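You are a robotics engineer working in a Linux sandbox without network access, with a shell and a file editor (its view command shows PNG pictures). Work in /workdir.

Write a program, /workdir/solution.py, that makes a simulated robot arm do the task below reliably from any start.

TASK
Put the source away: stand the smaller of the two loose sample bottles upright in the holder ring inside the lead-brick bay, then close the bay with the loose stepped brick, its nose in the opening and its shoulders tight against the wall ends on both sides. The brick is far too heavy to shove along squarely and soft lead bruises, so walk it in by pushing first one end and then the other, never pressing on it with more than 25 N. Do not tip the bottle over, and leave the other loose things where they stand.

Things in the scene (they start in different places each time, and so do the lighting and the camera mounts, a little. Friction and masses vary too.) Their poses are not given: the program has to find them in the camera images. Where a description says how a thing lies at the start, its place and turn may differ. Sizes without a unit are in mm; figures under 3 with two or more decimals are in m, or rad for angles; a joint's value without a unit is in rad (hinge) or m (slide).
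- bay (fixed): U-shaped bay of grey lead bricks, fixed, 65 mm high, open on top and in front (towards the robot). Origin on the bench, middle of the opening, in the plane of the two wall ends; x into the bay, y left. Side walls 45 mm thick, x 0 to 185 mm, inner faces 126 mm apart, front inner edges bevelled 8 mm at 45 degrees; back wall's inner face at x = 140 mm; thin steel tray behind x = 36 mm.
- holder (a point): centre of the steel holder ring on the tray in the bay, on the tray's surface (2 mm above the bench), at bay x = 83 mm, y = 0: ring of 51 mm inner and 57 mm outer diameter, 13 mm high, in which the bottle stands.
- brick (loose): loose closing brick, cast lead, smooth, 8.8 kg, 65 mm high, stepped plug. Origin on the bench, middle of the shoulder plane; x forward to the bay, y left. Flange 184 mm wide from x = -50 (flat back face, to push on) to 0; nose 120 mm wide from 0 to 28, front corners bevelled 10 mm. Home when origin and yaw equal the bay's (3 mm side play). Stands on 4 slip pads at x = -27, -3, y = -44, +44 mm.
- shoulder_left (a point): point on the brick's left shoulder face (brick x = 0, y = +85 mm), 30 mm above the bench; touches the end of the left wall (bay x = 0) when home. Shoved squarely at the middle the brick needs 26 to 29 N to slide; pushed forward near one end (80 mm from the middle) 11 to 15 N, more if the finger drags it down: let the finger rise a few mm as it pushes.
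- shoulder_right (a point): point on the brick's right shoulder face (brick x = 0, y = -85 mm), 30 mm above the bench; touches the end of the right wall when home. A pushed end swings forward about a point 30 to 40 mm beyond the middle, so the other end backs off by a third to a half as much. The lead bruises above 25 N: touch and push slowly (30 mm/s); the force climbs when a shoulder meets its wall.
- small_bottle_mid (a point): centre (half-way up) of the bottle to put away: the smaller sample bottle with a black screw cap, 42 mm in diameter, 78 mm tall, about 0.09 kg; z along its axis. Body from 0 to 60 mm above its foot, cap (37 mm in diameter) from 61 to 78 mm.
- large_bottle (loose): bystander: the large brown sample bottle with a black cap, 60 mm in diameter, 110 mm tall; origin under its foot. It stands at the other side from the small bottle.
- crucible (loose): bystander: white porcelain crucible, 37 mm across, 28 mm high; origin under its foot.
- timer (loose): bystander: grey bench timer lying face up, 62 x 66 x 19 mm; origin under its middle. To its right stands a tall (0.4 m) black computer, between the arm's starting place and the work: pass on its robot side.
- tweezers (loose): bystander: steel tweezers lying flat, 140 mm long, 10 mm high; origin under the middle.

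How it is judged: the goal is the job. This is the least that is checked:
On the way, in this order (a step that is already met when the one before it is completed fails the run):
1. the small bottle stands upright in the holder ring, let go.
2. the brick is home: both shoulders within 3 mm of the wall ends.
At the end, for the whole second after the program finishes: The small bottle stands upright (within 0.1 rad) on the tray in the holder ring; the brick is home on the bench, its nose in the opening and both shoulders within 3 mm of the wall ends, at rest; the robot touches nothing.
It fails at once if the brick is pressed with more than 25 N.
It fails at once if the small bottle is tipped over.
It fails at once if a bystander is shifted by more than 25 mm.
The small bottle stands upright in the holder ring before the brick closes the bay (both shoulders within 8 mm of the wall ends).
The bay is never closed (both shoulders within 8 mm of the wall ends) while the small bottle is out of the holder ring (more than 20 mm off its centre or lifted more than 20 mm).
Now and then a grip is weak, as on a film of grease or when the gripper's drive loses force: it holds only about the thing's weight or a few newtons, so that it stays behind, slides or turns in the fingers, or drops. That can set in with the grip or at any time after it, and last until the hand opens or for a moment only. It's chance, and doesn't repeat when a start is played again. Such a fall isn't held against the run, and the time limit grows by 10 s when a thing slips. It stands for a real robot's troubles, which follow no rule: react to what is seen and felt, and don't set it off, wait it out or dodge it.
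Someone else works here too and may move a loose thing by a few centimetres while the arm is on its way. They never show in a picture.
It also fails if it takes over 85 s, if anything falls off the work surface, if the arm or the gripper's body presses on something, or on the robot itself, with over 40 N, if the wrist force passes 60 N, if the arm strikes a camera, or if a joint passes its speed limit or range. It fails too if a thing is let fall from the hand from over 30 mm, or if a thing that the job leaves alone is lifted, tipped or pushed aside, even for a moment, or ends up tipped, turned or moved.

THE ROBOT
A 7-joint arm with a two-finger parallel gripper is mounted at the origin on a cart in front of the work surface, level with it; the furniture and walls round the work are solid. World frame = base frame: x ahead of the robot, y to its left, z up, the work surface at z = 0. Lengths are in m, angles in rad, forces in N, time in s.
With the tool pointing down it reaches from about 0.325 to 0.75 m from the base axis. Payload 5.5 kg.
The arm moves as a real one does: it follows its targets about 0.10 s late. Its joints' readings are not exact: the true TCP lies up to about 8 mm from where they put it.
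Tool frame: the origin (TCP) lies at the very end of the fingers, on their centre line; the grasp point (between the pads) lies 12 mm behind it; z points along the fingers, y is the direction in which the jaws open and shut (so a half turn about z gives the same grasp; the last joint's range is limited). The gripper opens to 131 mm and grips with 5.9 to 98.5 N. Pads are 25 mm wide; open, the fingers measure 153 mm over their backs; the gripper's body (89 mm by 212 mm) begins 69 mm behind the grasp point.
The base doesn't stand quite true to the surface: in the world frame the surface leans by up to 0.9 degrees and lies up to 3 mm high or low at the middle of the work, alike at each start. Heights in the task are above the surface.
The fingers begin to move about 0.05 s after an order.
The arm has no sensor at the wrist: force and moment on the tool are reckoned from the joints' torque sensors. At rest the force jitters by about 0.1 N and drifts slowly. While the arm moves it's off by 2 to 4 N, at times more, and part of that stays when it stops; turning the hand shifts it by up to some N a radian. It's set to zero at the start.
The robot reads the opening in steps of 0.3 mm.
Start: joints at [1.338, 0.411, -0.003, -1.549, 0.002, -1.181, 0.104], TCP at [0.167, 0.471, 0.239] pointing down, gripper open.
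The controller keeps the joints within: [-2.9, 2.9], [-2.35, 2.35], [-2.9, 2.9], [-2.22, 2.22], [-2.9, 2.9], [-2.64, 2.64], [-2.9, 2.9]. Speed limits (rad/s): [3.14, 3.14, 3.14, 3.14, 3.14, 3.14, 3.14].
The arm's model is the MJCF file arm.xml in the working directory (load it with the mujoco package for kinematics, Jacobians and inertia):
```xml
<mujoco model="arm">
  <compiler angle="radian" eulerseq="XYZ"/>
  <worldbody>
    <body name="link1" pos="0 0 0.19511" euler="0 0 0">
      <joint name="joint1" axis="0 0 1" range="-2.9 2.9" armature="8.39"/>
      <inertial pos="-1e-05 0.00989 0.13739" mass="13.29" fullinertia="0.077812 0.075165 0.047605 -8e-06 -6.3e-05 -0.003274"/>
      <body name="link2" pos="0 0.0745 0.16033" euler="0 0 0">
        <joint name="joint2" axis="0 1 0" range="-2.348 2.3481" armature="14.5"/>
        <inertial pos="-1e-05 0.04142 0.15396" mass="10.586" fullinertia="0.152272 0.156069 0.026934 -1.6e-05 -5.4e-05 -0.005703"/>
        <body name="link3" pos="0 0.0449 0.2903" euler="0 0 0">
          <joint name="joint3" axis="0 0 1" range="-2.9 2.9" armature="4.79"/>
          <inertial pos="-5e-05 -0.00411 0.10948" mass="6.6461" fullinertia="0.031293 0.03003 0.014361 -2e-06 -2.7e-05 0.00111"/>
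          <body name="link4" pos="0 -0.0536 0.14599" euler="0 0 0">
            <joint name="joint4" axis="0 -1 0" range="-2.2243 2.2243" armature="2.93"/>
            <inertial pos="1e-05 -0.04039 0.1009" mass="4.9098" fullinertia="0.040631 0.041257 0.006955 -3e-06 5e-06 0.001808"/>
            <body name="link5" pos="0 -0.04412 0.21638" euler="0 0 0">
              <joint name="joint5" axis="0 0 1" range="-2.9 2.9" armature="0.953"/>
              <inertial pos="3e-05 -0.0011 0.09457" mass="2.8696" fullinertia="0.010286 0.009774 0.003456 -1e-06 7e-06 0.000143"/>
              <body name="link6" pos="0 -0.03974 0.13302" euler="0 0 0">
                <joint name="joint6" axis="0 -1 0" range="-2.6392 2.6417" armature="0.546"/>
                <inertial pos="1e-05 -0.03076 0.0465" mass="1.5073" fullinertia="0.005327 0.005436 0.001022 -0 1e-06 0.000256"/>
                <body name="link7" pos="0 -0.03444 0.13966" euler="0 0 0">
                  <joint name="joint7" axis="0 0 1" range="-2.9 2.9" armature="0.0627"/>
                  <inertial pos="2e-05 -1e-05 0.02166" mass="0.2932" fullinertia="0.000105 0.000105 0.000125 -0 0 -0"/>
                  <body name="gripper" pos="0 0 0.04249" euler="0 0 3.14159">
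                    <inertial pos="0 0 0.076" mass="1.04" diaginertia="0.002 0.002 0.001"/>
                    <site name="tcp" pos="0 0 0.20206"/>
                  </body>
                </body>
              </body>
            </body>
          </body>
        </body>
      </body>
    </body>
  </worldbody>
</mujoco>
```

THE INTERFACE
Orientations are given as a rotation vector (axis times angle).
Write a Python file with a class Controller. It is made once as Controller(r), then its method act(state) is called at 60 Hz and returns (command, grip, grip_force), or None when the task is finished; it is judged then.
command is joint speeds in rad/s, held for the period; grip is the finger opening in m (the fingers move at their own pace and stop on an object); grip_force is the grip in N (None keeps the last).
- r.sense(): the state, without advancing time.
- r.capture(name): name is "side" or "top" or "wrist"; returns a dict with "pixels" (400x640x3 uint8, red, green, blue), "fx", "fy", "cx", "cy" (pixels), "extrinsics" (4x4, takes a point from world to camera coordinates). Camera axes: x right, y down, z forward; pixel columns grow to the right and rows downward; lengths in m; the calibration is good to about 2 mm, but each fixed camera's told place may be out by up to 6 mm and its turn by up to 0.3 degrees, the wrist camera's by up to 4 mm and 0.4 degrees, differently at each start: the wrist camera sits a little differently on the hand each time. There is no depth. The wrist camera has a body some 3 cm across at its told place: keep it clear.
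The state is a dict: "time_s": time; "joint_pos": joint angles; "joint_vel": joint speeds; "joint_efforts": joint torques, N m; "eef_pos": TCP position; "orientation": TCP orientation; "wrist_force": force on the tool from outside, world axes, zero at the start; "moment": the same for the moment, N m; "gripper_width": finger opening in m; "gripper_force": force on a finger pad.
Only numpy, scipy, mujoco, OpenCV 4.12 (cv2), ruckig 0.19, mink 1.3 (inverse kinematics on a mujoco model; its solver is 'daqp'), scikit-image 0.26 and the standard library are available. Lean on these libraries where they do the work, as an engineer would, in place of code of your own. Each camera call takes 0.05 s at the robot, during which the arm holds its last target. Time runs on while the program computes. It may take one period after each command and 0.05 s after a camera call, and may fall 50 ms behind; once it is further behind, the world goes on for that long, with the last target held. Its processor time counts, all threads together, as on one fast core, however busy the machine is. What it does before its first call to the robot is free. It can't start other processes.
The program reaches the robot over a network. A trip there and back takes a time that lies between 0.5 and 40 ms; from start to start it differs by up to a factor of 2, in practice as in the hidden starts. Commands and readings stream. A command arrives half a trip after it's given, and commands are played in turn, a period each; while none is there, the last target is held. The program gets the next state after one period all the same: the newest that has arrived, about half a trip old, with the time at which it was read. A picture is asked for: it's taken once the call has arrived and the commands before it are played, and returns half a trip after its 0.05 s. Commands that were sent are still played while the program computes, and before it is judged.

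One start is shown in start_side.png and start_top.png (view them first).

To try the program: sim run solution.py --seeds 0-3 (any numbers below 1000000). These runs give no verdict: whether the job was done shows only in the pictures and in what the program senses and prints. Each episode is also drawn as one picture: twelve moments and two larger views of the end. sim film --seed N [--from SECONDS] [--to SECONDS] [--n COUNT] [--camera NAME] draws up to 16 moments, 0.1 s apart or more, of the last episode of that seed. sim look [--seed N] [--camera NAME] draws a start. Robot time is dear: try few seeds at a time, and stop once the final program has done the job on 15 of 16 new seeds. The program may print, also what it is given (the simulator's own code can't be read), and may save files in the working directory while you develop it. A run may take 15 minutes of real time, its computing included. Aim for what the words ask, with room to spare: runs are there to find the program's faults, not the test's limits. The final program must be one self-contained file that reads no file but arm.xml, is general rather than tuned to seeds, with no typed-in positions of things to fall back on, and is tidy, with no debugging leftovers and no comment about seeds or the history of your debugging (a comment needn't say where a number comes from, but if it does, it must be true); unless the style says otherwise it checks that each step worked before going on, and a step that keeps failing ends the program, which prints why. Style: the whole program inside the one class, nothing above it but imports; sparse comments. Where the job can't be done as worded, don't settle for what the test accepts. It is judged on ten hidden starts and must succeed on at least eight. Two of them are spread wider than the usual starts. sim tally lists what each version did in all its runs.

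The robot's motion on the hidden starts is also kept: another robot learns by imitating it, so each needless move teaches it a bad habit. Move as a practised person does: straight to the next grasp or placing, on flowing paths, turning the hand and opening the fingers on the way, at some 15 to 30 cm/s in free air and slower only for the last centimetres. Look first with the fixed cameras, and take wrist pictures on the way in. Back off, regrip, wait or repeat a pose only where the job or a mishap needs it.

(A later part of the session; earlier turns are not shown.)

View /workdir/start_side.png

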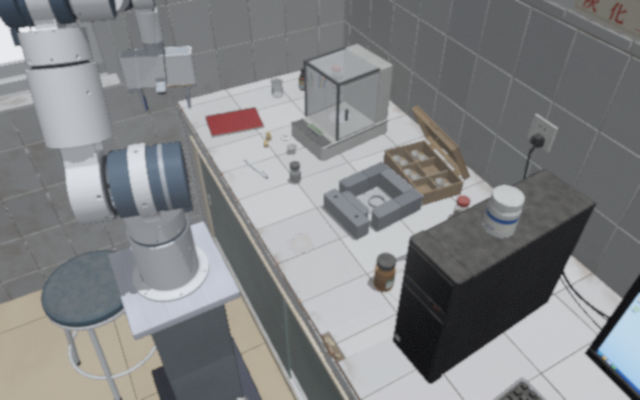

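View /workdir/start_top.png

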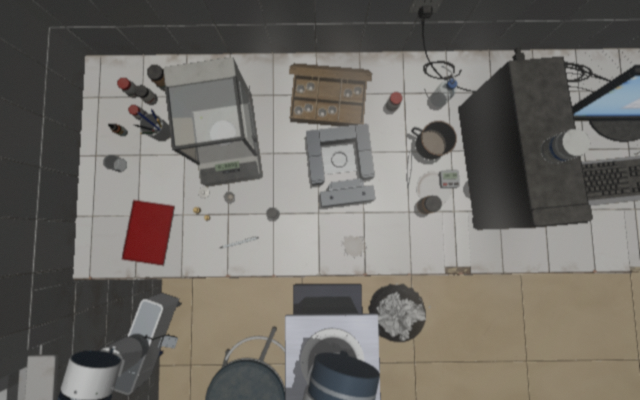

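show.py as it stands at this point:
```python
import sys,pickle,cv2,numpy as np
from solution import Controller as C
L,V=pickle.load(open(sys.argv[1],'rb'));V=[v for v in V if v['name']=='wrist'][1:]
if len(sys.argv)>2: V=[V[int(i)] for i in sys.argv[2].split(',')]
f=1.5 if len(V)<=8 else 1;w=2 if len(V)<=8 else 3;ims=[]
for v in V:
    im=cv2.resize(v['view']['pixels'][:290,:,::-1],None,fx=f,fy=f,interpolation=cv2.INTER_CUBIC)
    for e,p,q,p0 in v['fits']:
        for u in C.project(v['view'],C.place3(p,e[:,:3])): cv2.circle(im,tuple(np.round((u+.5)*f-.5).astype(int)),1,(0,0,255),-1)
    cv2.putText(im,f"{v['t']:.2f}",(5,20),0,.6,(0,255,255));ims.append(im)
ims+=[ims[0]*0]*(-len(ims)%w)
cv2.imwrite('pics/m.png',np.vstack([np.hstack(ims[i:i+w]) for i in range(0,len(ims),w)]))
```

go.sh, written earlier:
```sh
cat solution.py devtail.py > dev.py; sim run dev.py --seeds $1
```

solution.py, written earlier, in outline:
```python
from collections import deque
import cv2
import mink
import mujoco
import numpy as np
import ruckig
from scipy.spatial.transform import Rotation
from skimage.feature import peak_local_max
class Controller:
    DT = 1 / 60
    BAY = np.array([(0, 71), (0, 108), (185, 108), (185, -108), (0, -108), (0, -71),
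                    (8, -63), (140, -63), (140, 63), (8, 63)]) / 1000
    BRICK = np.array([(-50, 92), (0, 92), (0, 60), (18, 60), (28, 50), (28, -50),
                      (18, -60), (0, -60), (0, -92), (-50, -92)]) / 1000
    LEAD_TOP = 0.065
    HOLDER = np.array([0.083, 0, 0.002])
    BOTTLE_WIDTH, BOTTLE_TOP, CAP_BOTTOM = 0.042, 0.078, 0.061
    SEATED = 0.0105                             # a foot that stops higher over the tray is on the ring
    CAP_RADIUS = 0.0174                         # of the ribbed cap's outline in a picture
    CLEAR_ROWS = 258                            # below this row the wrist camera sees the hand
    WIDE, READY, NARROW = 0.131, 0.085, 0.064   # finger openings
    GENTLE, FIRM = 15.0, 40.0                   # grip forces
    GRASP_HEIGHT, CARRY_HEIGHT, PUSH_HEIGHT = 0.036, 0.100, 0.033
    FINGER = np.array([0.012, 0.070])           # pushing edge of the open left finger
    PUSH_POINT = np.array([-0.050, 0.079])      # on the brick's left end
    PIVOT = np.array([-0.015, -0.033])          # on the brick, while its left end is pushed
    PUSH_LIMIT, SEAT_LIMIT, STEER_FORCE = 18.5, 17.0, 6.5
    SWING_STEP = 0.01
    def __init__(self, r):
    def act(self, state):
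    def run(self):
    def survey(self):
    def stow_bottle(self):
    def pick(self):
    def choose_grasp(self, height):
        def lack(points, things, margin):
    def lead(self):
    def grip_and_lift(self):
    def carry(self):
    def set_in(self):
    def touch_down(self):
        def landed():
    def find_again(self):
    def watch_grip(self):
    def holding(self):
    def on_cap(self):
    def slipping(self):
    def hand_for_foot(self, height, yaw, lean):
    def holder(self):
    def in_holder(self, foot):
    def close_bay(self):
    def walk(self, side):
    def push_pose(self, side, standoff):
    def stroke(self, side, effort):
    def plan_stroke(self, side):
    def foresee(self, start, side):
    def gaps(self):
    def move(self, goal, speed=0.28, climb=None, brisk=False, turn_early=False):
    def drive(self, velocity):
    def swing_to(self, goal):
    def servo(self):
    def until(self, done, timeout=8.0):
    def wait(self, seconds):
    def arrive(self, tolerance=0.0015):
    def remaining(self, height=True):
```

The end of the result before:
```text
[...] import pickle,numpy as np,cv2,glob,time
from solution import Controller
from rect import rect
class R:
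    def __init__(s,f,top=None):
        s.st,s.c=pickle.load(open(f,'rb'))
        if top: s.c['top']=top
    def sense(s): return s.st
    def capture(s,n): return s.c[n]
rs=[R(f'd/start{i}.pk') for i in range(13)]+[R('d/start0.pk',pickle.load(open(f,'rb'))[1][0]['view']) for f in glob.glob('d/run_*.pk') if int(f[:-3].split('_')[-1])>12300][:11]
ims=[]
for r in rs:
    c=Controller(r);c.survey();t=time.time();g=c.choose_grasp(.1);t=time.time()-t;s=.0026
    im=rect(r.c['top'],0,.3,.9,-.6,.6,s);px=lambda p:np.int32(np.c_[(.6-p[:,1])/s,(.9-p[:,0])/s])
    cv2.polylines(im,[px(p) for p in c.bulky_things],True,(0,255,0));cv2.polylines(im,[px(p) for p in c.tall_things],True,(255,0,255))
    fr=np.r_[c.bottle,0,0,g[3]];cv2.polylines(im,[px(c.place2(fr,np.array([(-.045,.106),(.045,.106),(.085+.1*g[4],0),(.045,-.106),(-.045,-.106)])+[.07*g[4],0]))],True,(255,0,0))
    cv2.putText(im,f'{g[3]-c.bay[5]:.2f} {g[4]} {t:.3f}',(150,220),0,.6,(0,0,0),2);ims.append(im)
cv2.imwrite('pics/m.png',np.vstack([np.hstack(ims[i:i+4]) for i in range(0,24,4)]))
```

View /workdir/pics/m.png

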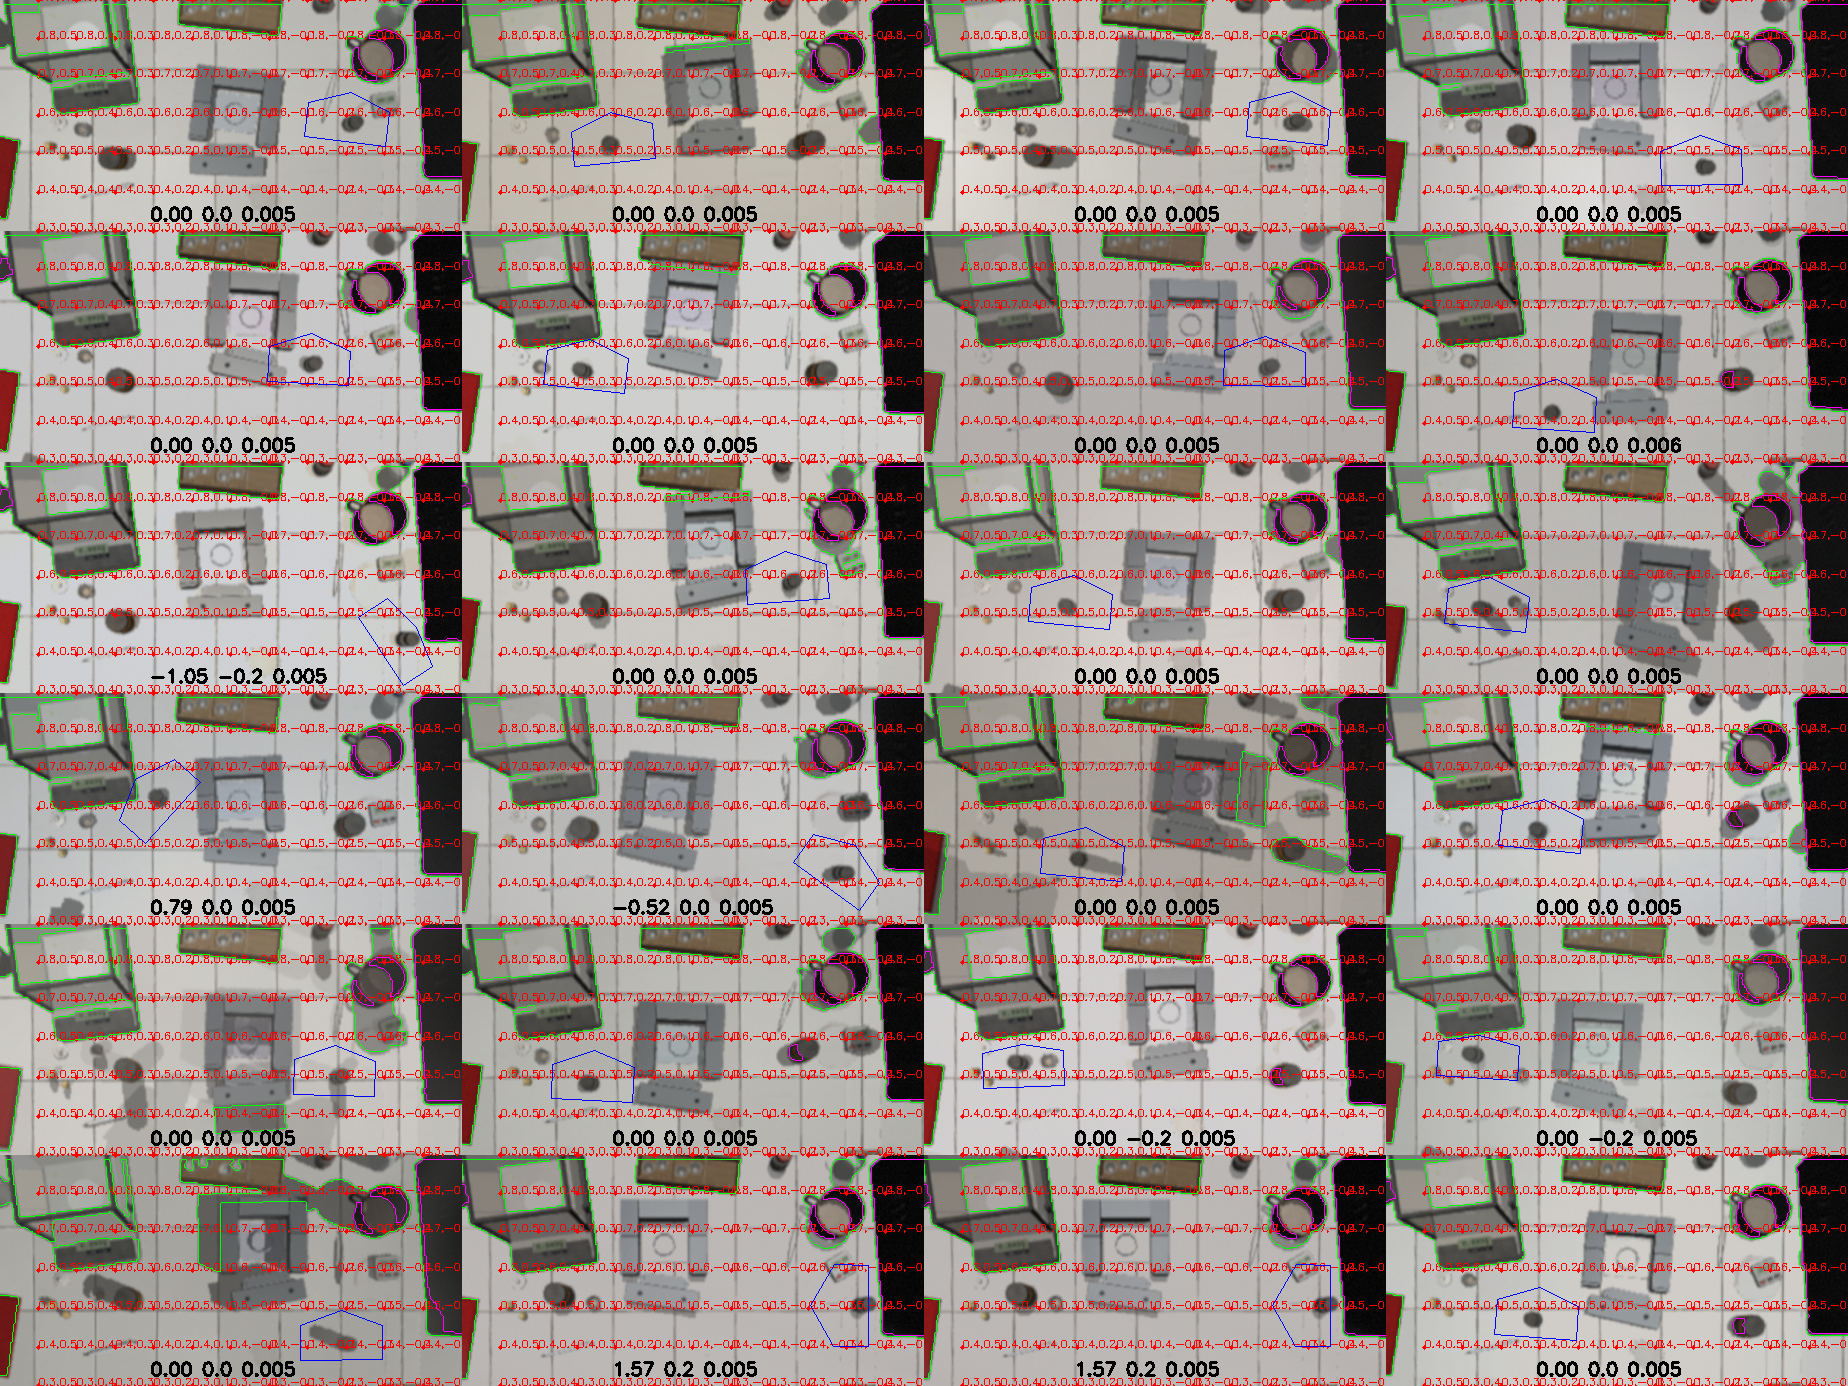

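```bash
cd /workdir && sh go.sh 26,24,8 2>&1 | cut -c1-220
```

```text
seed 26: ran (28.25 s, 0.13 s of it while the program computed)
  peaks (forces smoothed over 0.04 s; joint_speed as a share of its limit): {'wrist_N': 19.81, 'joint_speed': 0.33}
  printed:
    0.00 survey bay [535.7 -26.6   0.1  -0.   -0.2  49.6] bottle [618. 184.   0.] mount [-1.1  2.7  0. ]
    2.17 bottle None [0.55, 0.38, 0.2] hand [543.7 231.3 148.1]
    2.72 bottle [624.  187.7   1.8] [1.0] hand [617.4 185.3 134.7]
    5.47 holder True [624.7 -21.5  -5.4] [ 1.8  5.1 32.9] foot [ 0.6  0.7 34.6] [0.7, 0.96]
    6.23 holder True [624.5 -18.7  -1.3] [11.4  1.7 42.9] foot [ 1.   0.9 33.5] [0.8, 1.0]
    7.22 down [1.1 0.9 5.3]
    7.82 bottle [624.8 -17.4   3.2] [0.8, 0.4] hand [620.7 -19.1  76. ]
    8.72 brick [ -29.2    0.7 -116.    -0.8] gaps [19.4 39.1] bay [540.5 -24.8  -1.7  43. ] [0.69, 0.8] 
    9.42 brick [ -28.5    0.6 -118.3    2. ] gaps [18.5 38.5] bay [540.6 -25.6  -3.7  42.6] [0.74, 0.77] 
    13.00 brick [-19.9   4.4 233.5   0.3] gaps [39.6  0.3] bay [541.4 -25.4  -0.4  42.5] [0.65, 0.92] side -1 [0] blocked True max 17.5 med [ 9.2 -1.3  0.3]
    16.18 brick [  -8.6   -2.4 -105.9    0.8] gaps [-0.4 17.6] bay [540.4 -24.9  -0.9  42.4] [0.69, 0.71] side 1 [0] blocked True max 17.9 med [11.  -1.4  0.8]
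    19.00 brick [-2.9  1.5 49.7  0.8] gaps [ 7.2 -1.3] bay [540.6 -25.2  -0.6  43. ] [0.69, 0.77] side -1 [0] blocked True max 18.3 med [10.9  3.   0.9]
    20.98 brick [ -0.4  -0.2 -22.6   0.9] gaps [-1.5  2.4] bay [539.9 -25.   -0.9  43.1] [0.72, 0.78] side 1 [0] blocked True max 19.3 med [11.3 -1.9  1.5]
    22.87 brick [-0.1  0.  16.9  0.8] gaps [ 1.5 -1.4] bay [540.9 -25.1  -0.5  43.1] [0.7, 0.91] side -1 [0] blocked True max 18.1 med [11.7 -3.8 -1.8]
    24.52 brick [ 0.7 -0.2 -7.5  1. ] gaps [-1.3 -0. ] bay [540.1 -24.9  -1.   43.2] [0.71, 0.74] side 1 [0] blocked True max 17.6 med [12.1  5.3 -1.8]
    26.18 brick [ 0.7 -0.   7.1  0.8] gaps [-0.1 -1.3] bay [541.  -25.1  -0.5  43.1] [0.69, 0.88] side -1 [0] blocked True max 18.2 med [11.7 -3.  -3.6]
    26.80 brick [-0.1 -0.1  5.  -0.2] gaps [ 0.5 -0.3] bay [540.5 -25.4  -0.7  43. ] [0.64, 0.82] 
    Done: the bottle is in the holder and the bay is closed.
    d/run_540_19037.pk
seed 24: ran (31.53 s, 0.14 s of it while the program computed)
  peaks (forces smoothed over 0.04 s; joint_speed as a share of its limit): {'wrist_N': 19.88, 'joint_speed': 0.67}; upsets: ['small_bottle was moved 35 mm at 3.3 s']
  printed:
    0.00 survey bay [584.4  74.8   0.1  -0.   -0.1  -4.7] bottle [ 508. -426.    0.] mount [-2.7 -3.7  0. ]
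    4.03 bottle [ 487.3 -449.8   -3.2] [0.93, 0.3, 0.33] hand [ 507.2 -412.2  135. ]
    4.52 bottle [ 487.4 -450.6   -4.1] [0.98, 0.58, 0.27] hand [ 500.2 -438.3  122. ]
    8.71 holder True [673.1  73.6   2.1] [-2.5 -5.4 -1.8] foot [ 8.3 -0.5 33.4] [0.81, 0.93]
    9.43 holder True [673.   73.6   2. ] [-0.8 -6.1 -0.7] foot [ 8.5 -0.2 33.2] [0.78, 0.96]
    10.63 down [0.3 2.  3.6]
    11.25 bottle [671.6  75.4   0.5] [0.97, 0.4, 0.42] hand [669.4  71.5  76.7]
    12.17 brick [ -30.2    0.3 -142.7    0.4] gaps [18.1 42.3] bay [588.8  73.    0.   -0.6] [0.88, 0.8] 
    12.89 brick [ -30.1   -0.  -147.4    1.2] gaps [17.6 42.5] bay [588.4  72.4   0.3  -1.6] [0.64, 0.82] 
    16.47 brick [-20.3   3.2 241.2   1. ] gaps [40.6 -0. ] bay [588.7  72.3   0.2  -1.8] [0.65, 0.93] side -1 [0] blocked True max 19.4 med [ 9.4 -2.5  0.4]
    19.76 brick [  -9.9   -1.9 -118.7    1. ] gaps [-0.2 19.9] bay [588.4  72.8  -0.2  -1.9] [0.65, 0.79] side 1 [0] blocked True max 19.0 med [9.5 0.  0.9]
    22.12 brick [-4.4  0.8 63.4  1. ] gaps [ 9.8 -1. ] bay [588.6  72.6   0.2  -1.4] [0.72, 0.82] side -1 [0] blocked True max 18.6 med [10.5  0.1  0.2]
    24.27 brick [ -2.1  -0.  -31.4   1.2] gaps [-0.6  4.8] bay [588.5  72.8  -0.2  -1.8] [0.74, 0.77] side 1 [0] blocked True max 18.9 med [ 9.2  1.2 -0.5]
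    26.10 brick [-0.1 -0.1 24.4  0.7] gaps [ 2.2 -2. ] bay [588.2  72.7   0.3  -1.9] [0.69, 0.77] side -1 [0] blocked True max 17.6 med [ 9.5 -3.6 -1. ]
    27.86 brick [ 0.3 -0.3 -9.   0.9] gaps [-1.1  0.4] bay [588.1  72.8  -0.2  -1. ] [0.73, 0.68] side 1 [0] blocked True max 18.2 med [10.7  4.1 -2.5]
    29.43 brick [ 1.1 -0.   9.   0.9] gaps [-0.4 -1.9] bay [588.1  72.7   0.2  -1.1] [0.75, 0.77] side -1 [0] blocked True max 18.3 med [11.1 -1.9  1.4]
    30.07 brick [-0.1 -0.2  7.7  0.8] gaps [ 0.8 -0.6] bay [588.5  72.4   0.3  -1.7] [0.72, 0.87] 
    Done: the bottle is in the holder and the bay is closed.
    d/run_589_19038.pk
seed 8: ran (14.4 s, 0.09 s of it while the program computed)
  peaks (forces smoothed over 0.04 s; joint_speed as a share of its limit): {'wrist_N': 28.78, 'joint_speed': 0.28}; upsets: ['small_bottle was moved 16 mm at 3.6 s']
  printed:
    0.00 survey bay [575.5  19.8   0.2  -0.   -0.2  67. ] bottle [ 440. -440.    0.] mount [-1.1  0.   0. ]
    3.74 bottle [ 452.4 -424.8   -0.1] [0.97, 0.35] hand [ 442.2 -351.1  143. ]
    4.35 bottle [ 453.7 -425.7   -0.4] [1.0] hand [ 455.3 -435.5  110.4]
    8.34 holder True [657.7  35.    2.8] [ 2.5 -4.6 60.4] foot [-7.5  1.  26. ] [0.71, 0.76, 0.93, 0.82, 0.79, 0.87, 0.83, 0.73, 0.67, 0.56, 0.56, 0.62, 0.66, 0.63, 0.64, 0.7]
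    9.12 holder True [657.   35.4   1.8] [ 4.  -7.7 58.8] foot [-7.4  1.3 26.5] [0.72, 0.89]
    9.77 down [ 3.1  1.7 12.5]
    10.27 holder True [657.1  35.4   2.3] [  4.6 -10.2  58.2] foot [-8.3  0.7 26.6] [0.75, 0.85]
    11.00 down [ 2.  -0.6 10.9]
    11.57 holder True [657.1  35.4   2.2] [  5.4 -11.9  58.4] foot [-7.5  1.  22.6] [0.76, 0.25, 0.8, 0.92, 0.25, 0.35, 0.38, 0.44, 0.37, 0.76, 0.58, 0.5, 0.55, 0.52, 0.6, 0.51]
    12.18 down [ 2.3  1.  14.3]
    Stopped: the bottle keeps landing on the ring.
    d/run_574_19041.pk
seed 8 drawn, picture: /workdir/pics/film_44_8.png
seed 24 drawn, picture: /workdir/pics/film_44_24.png
seed 26 drawn, picture: /workdir/pics/film_44_26.png
3 run
```

```bash
cd /workdir && cat tl.py; python tl.py d/run_574_19041.pk 3.6 10 0.1; python show.py d/run_574_19041.pk
```

View /workdir/pics/film_44_8.png

View /workdir/pics/m.png

```text
import sys,pickle,numpy as np
np.set_printoptions(precision=1,suppress=True,linewidth=200)
L,V=pickle.load(open(sys.argv[1],'rb'));a,b,n=map(float,sys.argv[2:5])
for st,p,o,t,nv,tare in [l for l in L if a<=l[0]['time_s']<=b][::int(n)]:
    print(f"{st['time_s']:.2f}",p[:4]*1e3,(st['eef_pos']-p[:3])*1e3,st['wrist_force']-(0 if tare is None else tare),f"{st['gripper_width']*1e3:.1f} {st['gripper_force']:.1f}",int(t),nv)
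Traceback (most recent call last):
  File "/workdir/tl.py", line 4, in <module>
    for st,p,o,t,nv,tare in [l for l in L if a<=l[0]['time_s']<=b][::int(n)]:
                            ~~~~~~~~~~~~~~~~~~~~~~~~~~~~~~~~~~~~~~^^^^^^^^^^
ValueError: slice step cannot be zero
```

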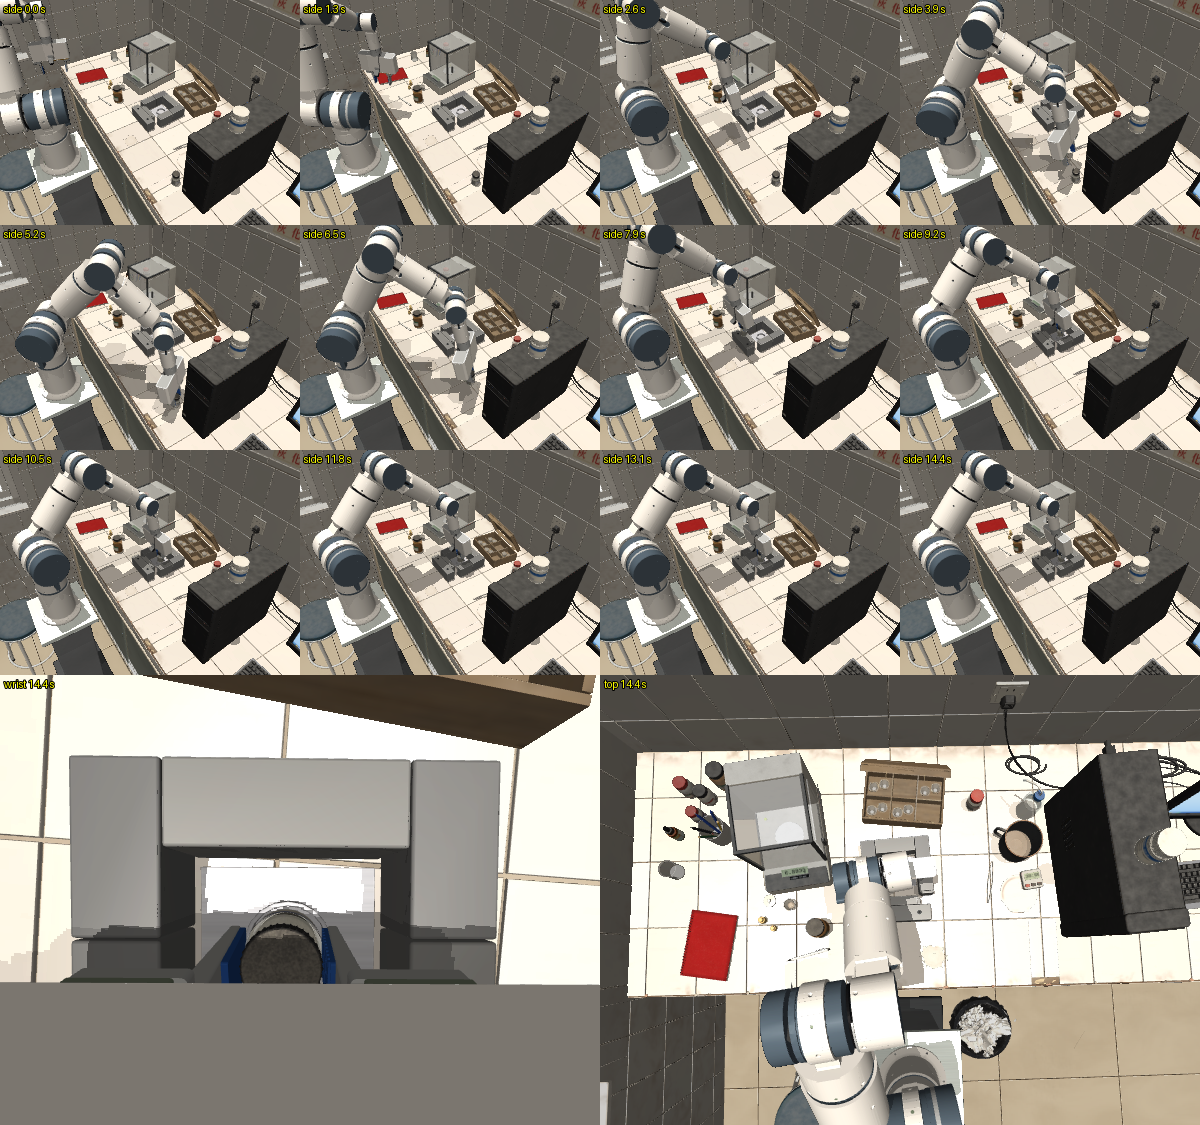

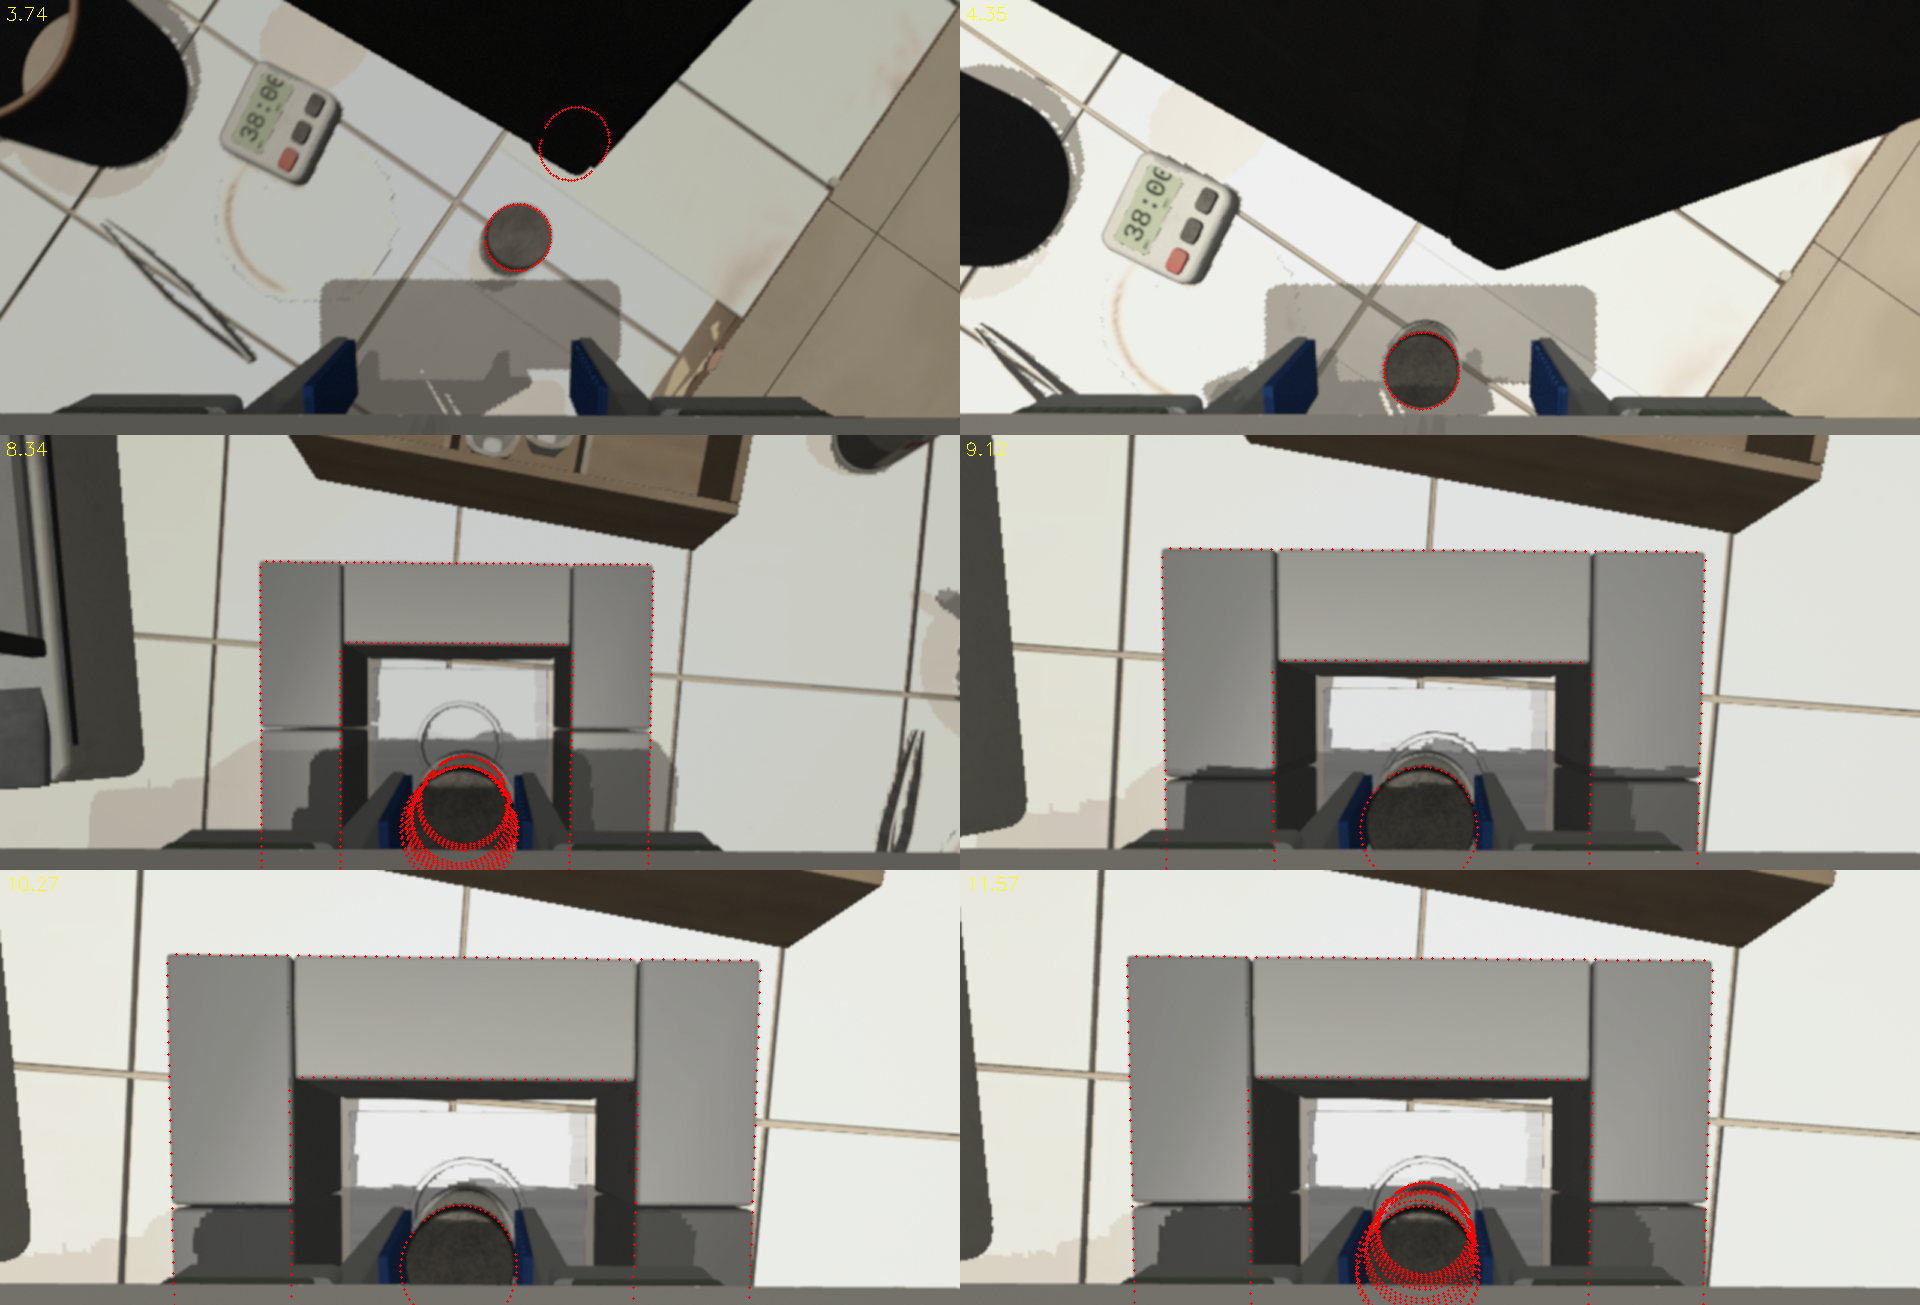

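```bash
cd /workdir && python tl.py d/run_574_19041.pk 3.6 13 5
```

```bash
cd /workdir && python - <<'E'
import pickle,cv2,numpy as np
from solution import Controller as C
L,V=pickle.load(open('d/run_574_19041.pk','rb'))
ims=[]
for v in V:
    if v['name']=='wrist' and v['t']>8:
        im=v['view']['pixels'][170:290,240:380][...,::-1].copy();im=cv2.resize(im,None,fx=5,fy=5,interpolation=cv2.INTER_CUBIC)
        im=np.uint8(255*(im/255)**.6)
        e,p,f,p0=max(v['fits'][1:],key=lambda x:x[2])
        for q,c in((p,(0,0,255)),(v['fits'][1][3],(0,255,0))):
          for x in C.project(v['view'],C.place3(q,e[:,:3])): cv2.circle(im,(int((x[0]-240+.5)*5),int((x[1]-170+.5)*5)),1,c,-1)
        ims.append(im)
cv2.imwrite('pics/m.png',np.vstack([np.hstack(ims[:2]),np.hstack(ims[2:4])]))
E
```

View /workdir/pics/m.png

```text
3.61 [ 441.3 -355.4  142.2 -980.2] [ 1.3 41.9  4.6] [ 1.1 11.8 -1.8] 85.0 0.0 0 2
3.69 [ 441.3 -378.3  139.9 -980.2] [ 1.1 40.8  4.8] [ 2.6 12.2 -1.3] 85.0 0.0 0 2
3.87 [ 441.4 -401.1  137.4 -980.2] [-0.4 16.6  1.8] [ 3.1  6.3 -1. ] 85.0 0.0 0 3
3.95 [ 443.3 -420.3  132.1 -980.2] [-3.6 30.9  5.1] [ 0.5 13.5 -1.6] 85.0 0.0 0 3
4.03 [ 447.6 -432.9  125.4 -980.2] [-1.6 30.1 12.2] [ 2.5 12.3 -0.3] 85.0 0.0 0 3
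4.12 [ 451.9 -438.5  118.7 -980.2] [-4.7 16.1 13.4] [ 0.6  8.2 -1.3] 85.0 0.0 0 3
4.20 [ 453.6 -437.2  112.1 -980.2] [-3.   4.3 11.4] [ 1.1  9.3 -0.8] 85.0 0.0 0 3
4.28 [ 453.7 -431.6  105.4 -980.2] [-1.  -4.3 10. ] [ 2.9 10.5 -0.6] 85.0 0.0 0 3
4.46 [ 453.7 -427.1   98.7 -980.2] [ 3.9 -2.4  5.5] [ 1.7 10.5 -1. ] 85.0 0.0 0 4
4.54 [ 454.6 -425.7   89.6 -980.2] [ 3.  -0.5 11.8] [ 1.1 11.5 -0.4] 84.7 0.0 0 4
4.62 [ 455.  -426.8   77.3 -980.2] [ 3.8 -0.6 21.6] [1.3 9.4 1.2] 72.3 0.0 0 4
4.71 [ 455.  -427.7   64.8 -980.2] [ 5.   2.  23.6] [ 1.7 12.6 -0.1] 65.4 0.0 0 4
4.79 [ 455.  -427.7   52.3 -980.2] [ 3.6  1.7 21.7] [ 1.4 10.3 -0.4] 64.2 0.0 0 4
4.88 [ 455.  -427.7   41.3 -980.2] [ 3.8  2.8 18.5] [ 3.7 10.2 -1. ] 63.9 0.0 0 4
4.96 [ 455.  -427.7   36.1 -980.2] [ 3.2  2.6 11.1] [-0.1 10.8 -0.3] 63.9 0.0 0 4
5.04 [ 455.  -427.7   35.6 -980.2] [2.  3.  1.5] [ 1.9 10.8 -1.7] 63.9 0.0 0 4
5.12 [ 455.  -427.7   35.6 -980.2] [ 1.1  2.5 -2.1] [ 2.4 10.6 -1.7] 63.9 0.0 0 4
5.21 [ 455.  -427.7   35.6 -980.2] [ 1.1  0.3 -1. ] [ 2.3 10.8  0.2] 63.9 0.0 0 4
5.29 [ 455.  -427.7   35.6 -980.2] [-0.2 -0.4 -1.5] [ 2.1 10.3 -2. ] 60.2 0.0 0 4
5.38 [ 455.  -427.7   35.6 -980.2] [-0.8 -1.  -1.2] [ 1.3  9.3 -1.4] 44.1 0.2 0 4
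5.46 [ 455.  -427.7   35.6 -980.2] [-0.9 -1.1 -1.3] [2.2 9.6 0.3] 40.3 15.0 0 4
5.54 [ 455.  -427.7   36.1 -980.2] [-1.5 -0.9 -1.5] [ 1.9 11.  -2.6] 40.3 15.0 0 4
5.62 [ 455.  -427.7   41.  -980.2] [-0.9 -1.2 -5.2] [ 1.5 10.8 -2.9] 40.3 15.0 0 4
5.71 [ 455.  -427.7   52.8 -980.2] [ -0.4  -1.5 -15.1] [ 2.   9.4 -4.3] 40.3 15.0 0 4
5.79 [ 455.  -427.7   71.1 -980.2] [ -3.1  -0.4 -28. ] [ 3.8 10.2 -4.1] 40.3 15.0 0 4
5.88 [ 455.  -427.7   91.8 -980.2] [ -4.7   0.5 -36.1] [ 0.4 11.  -3.9] 40.3 15.0 0 4
5.96 [ 455.1 -427.7  111.9 -980.1] [ -3.4  -0.5 -36.2] [ 2.1 11.  -3. ] 40.3 15.0 0 4
6.04 [ 455.8 -426.1  126.9 -975.2] [ -3.4  -3.  -29.3] [ 1.1  7.8 -3.4] 40.3 15.0 0 4
6.12 [ 457.9 -418.5  135.  -954.4] [ -4.6 -11.2 -17.3] [ 2.2  9.8 -1. ] 40.3 15.0 0 4
6.21 [ 460.  -403.9  136.9 -916.2] [ -6.4 -25.   -5.1] [ 1.3  7.5 -1. ] 40.3 15.0 0 4
6.29 [ 462.1 -383.1  137.  -864.5] [ -4.3 -37.9   2.2] [4.  8.6 0.3] 40.3 15.0 0 4
6.38 [ 464.2 -359.9  137.  -810.8] [ -4.6 -42.5   2.3] [ 1.6 10.3 -3. ] 40.3 15.0 0 4
6.46 [ 466.3 -336.6  137.  -757.2] [ -5.  -42.8   1. ] [ 0.7  8.6 -2.3] 40.3 15.0 0 4
6.54 [ 468.4 -313.4  137.  -703.5] [ -4.4 -42.3   1.3] [ 0.5  8.1 -1.8] 40.3 15.0 0 4
6.62 [ 470.5 -290.2  137.  -649.8] [ -4.  -42.3   1.7] [ 1.6 10.  -2.4] 40.3 15.0 0 4
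6.71 [ 472.7 -266.9  137.  -596.1] [ -3.8 -42.3   1.8] [ 0.5  9.  -1.9] 40.3 15.0 0 4
6.79 [ 474.8 -243.7  137.  -542.4] [ -3.8 -42.4   1.9] [-0.5  9.4 -2.5] 40.3 15.0 0 4
6.88 [ 476.9 -220.4  137.  -488.7] [ -3.7 -42.5   1.9] [ 1.5  8.9 -3. ] 40.3 15.0 0 4
6.96 [ 479.  -197.2  137.  -435. ] [ -3.6 -42.5   1.9] [-0.7  9.1 -1.1] 40.3 15.0 0 4
7.04 [ 481.1 -174.   137.  -381.3] [ -3.6 -42.6   1.9] [-0.6 10.2 -3.3] 40.3 15.0 0 4
7.12 [ 483.2 -150.7  137.  -327.6] [ -3.5 -42.6   1.8] [-1.2  7.3 -2.1] 40.3 15.0 0 4
7.21 [ 485.3 -127.5  137.  -273.9] [ -3.5 -42.7   1.8] [-0.3  8.5 -2.2] 40.3 15.0 0 4
7.29 [ 487.4 -104.2  137.  -220.3] [ -3.4 -42.7   1.7] [-2.2  8.9 -2.9] 40.3 15.0 0 4
7.38 [ 489.5  -81.   137.  -166.6] [ -3.4 -42.7   1.7] [-1.   6.4 -2.3] 40.3 15.0 0 4
7.46 [ 491.6  -57.8  137.  -112.9] [ -3.3 -42.7   1.6] [-0.8  8.1 -1.7] 40.3 15.0 0 4
7.54 [494.6 -34.5 137.  -59.2] [ -4.2 -42.7   1.5] [-1.8  6.8 -2.2] 40.3 15.0 0 4
7.62 [502.3 -11.6 137.   -6.5] [ -9.7 -42.4   1.5] [-2.2  7.4 -1.4] 40.3 15.0 0 4
7.71 [516.3   7.4 137.   35.1] [-21.3 -38.2   1.5] [-6.1  7.5 -2.9] 40.3 15.0 0 4
7.79 [535.7  19.6 137.   59.3] [-30.6 -28.    4. ] [-2.4  7.8 -1.5] 40.3 15.0 0 4
7.88 [556.6  24.9 137.   66.9] [-35.8 -15.3   4.6] [-1.8  6.5 -2.9] 40.3 15.0 0 4
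7.96 [577.5  25.5 137.   67. ] [-37.   -4.9   4.1] [-3.1  7.7 -1.4] 40.3 15.0 0 4
8.04 [598.4  25.5 137.   67. ] [-37.4  -1.    3.2] [-1.6  4.9 -1.8] 40.3 15.0 0 4
8.12 [619.3  25.5 137.   67. ] [-37.9   1.1   2.4] [-1.5  7.1 -3.7] 40.3 15.0 0 4
8.21 [638.4  25.5 137.   67. ] [-36.2   1.    2.1] [-2.1  6.4 -3.2] 40.3 15.0 0 4
8.29 [651.8  25.5 137.   67. ] [-29.1   0.9   1.8] [-2.6  6.1 -1.5] 40.3 15.0 0 4
8.47 [659.3  25.7 136.8  67. ] [-6.7  0.4 -0.2] [ 0.3  7.4 -1.3] 40.3 15.0 0 5
8.55 [661.1  28.8 133.1  67. ] [-7.1 -2.6  2.8] [-4.1  5.4 -1.9] 40.3 15.0 0 5
8.63 [659.9  33.9 123.2  67. ] [-0.6 -6.3 13.3] [ 0.2  6.4 -0.5] 40.3 15.0 0 5
8.72 [659.8  36.2 110.7  67. ] [ 0.7 -6.8 20.2] [-3.2  5.1 -2.3] 40.3 15.0 0 5
8.80 [659.8  36.2  98.2  67. ] [ 2.6 -1.2 22.6] [-1.1  7.3  0.5] 40.3 15.0 0 5
8.88 [659.8  36.2  85.7  67. ] [ 0.4  3.2 20.3] [-1.6  7.6 -2.7] 40.3 15.0 0 5
8.97 [659.8  36.2  73.2  67. ] [-0.1  2.6 19.8] [-0.5  6.2 -2.4] 40.3 15.0 0 5
9.05 [659.8  36.2  61.5  67. ] [-0.   2.6 19. ] [-1.7  6.3 -2.5] 40.3 15.0 0 5
9.23 [659.4  36.5  55.1  67. ] [-1.   1.6  0.1] [-1.   6.2 -4.4] 40.3 15.0 0 6
9.32 [658.9  36.9  51.9  67. ] [-1.1  1.1  0.5] [-3.1  7.  -2.3] 40.3 15.0 0 6
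9.40 [658.9  36.9  48.6  67. ] [1.3 2.  4.5] [-0.6  6.8 -1.4] 40.3 15.0 0 6
9.48 [658.9  36.9  45.3  67. ] [0.8 2.9 5.4] [-3.2  7.3 -2. ] 40.3 15.0 0 6
9.57 [658.9  36.9  41.9  67. ] [0.5 2.6 5. ] [-0.9  6.6 -3.1] 40.3 15.0 0 6
9.65 [658.9  36.9  38.6  67. ] [-0.2  2.5  4.3] [-1.8  5.1 -0.7] 40.3 15.0 0 6
9.73 [658.9  36.9  39.4  67. ] [1.9 2.  2.5] [-6.9  7.5 23.9] 40.3 15.0 0 6
9.82 [658.9  36.9  44.1  67. ] [ 3.5  1.4 -3.2] [-6.   9.1 30. ] 40.6 15.0 0 6
9.90 [658.9  36.9  50.1  67. ] [ 3.5  1.4 -9.3] [-2.7  8.7 21.9] 40.6 15.0 0 6
9.98 [658.9  36.9  53.   67. ] [  0.8   0.9 -12.2] [0.9 5.9 7.5] 40.6 15.0 0 6
10.07 [658.9  36.9  53.2  67. ] [ -4.1   0.1 -10.8] [-2.3  6.5 -1.7] 40.6 15.0 0 6
10.15 [658.9  36.9  53.2  67. ] [-3.9 -0.1 -7.1] [-1.2  5.5 -2.2] 40.6 15.0 0 6
10.23 [658.9  36.9  53.2  67. ] [-4.  -1.2 -5.1] [-1.7  6.  -2.5] 40.6 15.0 0 6
10.42 [657.2  36.1  51.3  67. ] [ 0.5 -0.4  1.5] [-1.2  6.3 -1.9] 40.6 15.0 0 7
10.50 [656.9  36.1  48.   67. ] [ 1.  -0.1  5.5] [-1.8  6.4 -1.9] 40.6 15.0 0 7
10.58 [656.9  36.1  44.7  67. ] [2.2 0.2 8.9] [-1.1  7.5 -1.6] 40.6 15.0 0 7
10.67 [656.9  36.1  41.3  67. ] [ 3.2  0.5 11.6] [-1.7  6.7 -0.5] 40.6 15.0 0 7
10.75 [656.9  36.1  38.5  67. ] [ 3.5  0.5 11.9] [ 0.4  6.5 -1.1] 40.6 15.0 0 7
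10.83 [656.9  36.1  37.5  67. ] [1.6 0.4 7. ] [ 0.2  4.5 -1.6] 40.6 15.0 0 7
10.92 [656.9  36.1  36.9  67. ] [ 0.7 -0.1  3.7] [-3.6  6.2  8. ] 40.6 15.0 0 7
11.00 [656.9  36.1  40.6  67. ] [ 1.8 -0.6 -0.3] [-5.9  9.1 22.8] 40.6 15.0 0 7
11.08 [656.9  36.1  43.2  67. ] [ 1.9 -0.6 -3. ] [-5.8  9.  21.7] 40.6 15.0 0 7
11.17 [656.9  36.1  48.   67. ] [ 1.8 -0.6 -7.8] [-1.   9.6 17.4] 40.6 15.0 0 7
11.25 [656.9  36.1  52.6  67. ] [ -0.8  -1.1 -12.2] [-0.5  6.9  3.9] 40.6 15.0 0 7
11.33 [656.9  36.1  53.4  67. ] [ -4.7  -1.6 -11.1] [-1.3  5.9 -1.9] 40.6 15.0 0 7
11.42 [656.9  36.1  53.4  67. ] [-4.6 -2.  -6.1] [-1.4  7.3 -2.1] 40.6 15.0 0 7
11.50 [656.9  36.1  53.4  67. ] [-3.3 -1.9 -3.2] [-1.4  6.1 -2.9] 40.6 15.0 0 7
11.68 [657.5  36.2  52.9  67. ] [-1.7 -2.   0.1] [-0.6  5.6 -2.4] 40.6 15.0 0 8
11.76 [661.5  36.7  49.6  67. ] [-5.  -1.8  4.1] [-2.6  6.2 -1.5] 40.6 15.0 0 8
11.84 [662.7  36.8  46.2  67. ] [-3.7 -0.4  8.5] [-4.   7.  -2.7] 40.6 15.0 0 8
11.93 [662.7  36.8  42.9  67. ] [ 3.   0.8 12.5] [0.5 6.  0.5] 40.6 15.0 0 8
12.01 [662.7  36.8  39.6  67. ] [0.6 0.7 9.3] [-4.1  5.6 -3.5] 40.6 15.0 0 8
12.09 [662.7  36.8  36.8  67. ] [0.9 0.4 8. ] [-12.8   4.9  14.4] 40.6 15.1 0 8
12.18 [662.7  36.8  40.   67. ] [2.2 0.9 0.7] [-1.9  7.2  2. ] 40.6 15.0 0 8
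12.26 [662.7  36.8  45.3  67. ] [ 2.   0.8 -5.5] [-5.1  7.7 13.6] 40.6 15.0 0 8
12.34 [662.7  36.8  49.8  67. ] [ 1.9  0.6 -9.9] [0.6 5.1 7.3] 40.6 15.0 0 8
12.43 [662.7  36.8  50.4  67. ] [-2.1  0.6 -9.6] [-4.5  7.1 -3.3] 40.6 15.0 0 8
12.51 [662.7  36.8  50.4  67. ] [-1.3  0.3 -4.5] [-1.9  4.7 -1.2] 40.6 15.0 0 8
12.59 [662.7  36.8  50.4  67. ] [-0.9  0.5 -2.3] [-1.2  5.9 -2.4] 40.6 15.0 0 8
12.68 [662.7  36.8  50.4  67. ] [-0.7  0.6 -1.2] [-1.2  6.4 -1.4] 40.6 15.0 0 8
12.76 [662.7  36.8  50.4  67. ] [-0.7  0.4 -0.6] [-0.3  6.  -2.6] 40.6 15.0 0 8
12.84 [662.7  36.8  50.4  67. ] [-0.6  0.6 -0.1] [-1.3  6.3 -2.3] 40.6 15.0 0 8
12.93 [662.7  36.8  50.4  67. ] [-0.7  0.4  0.1] [-1.6  7.  -2.7] 40.6 15.0 0 8
```

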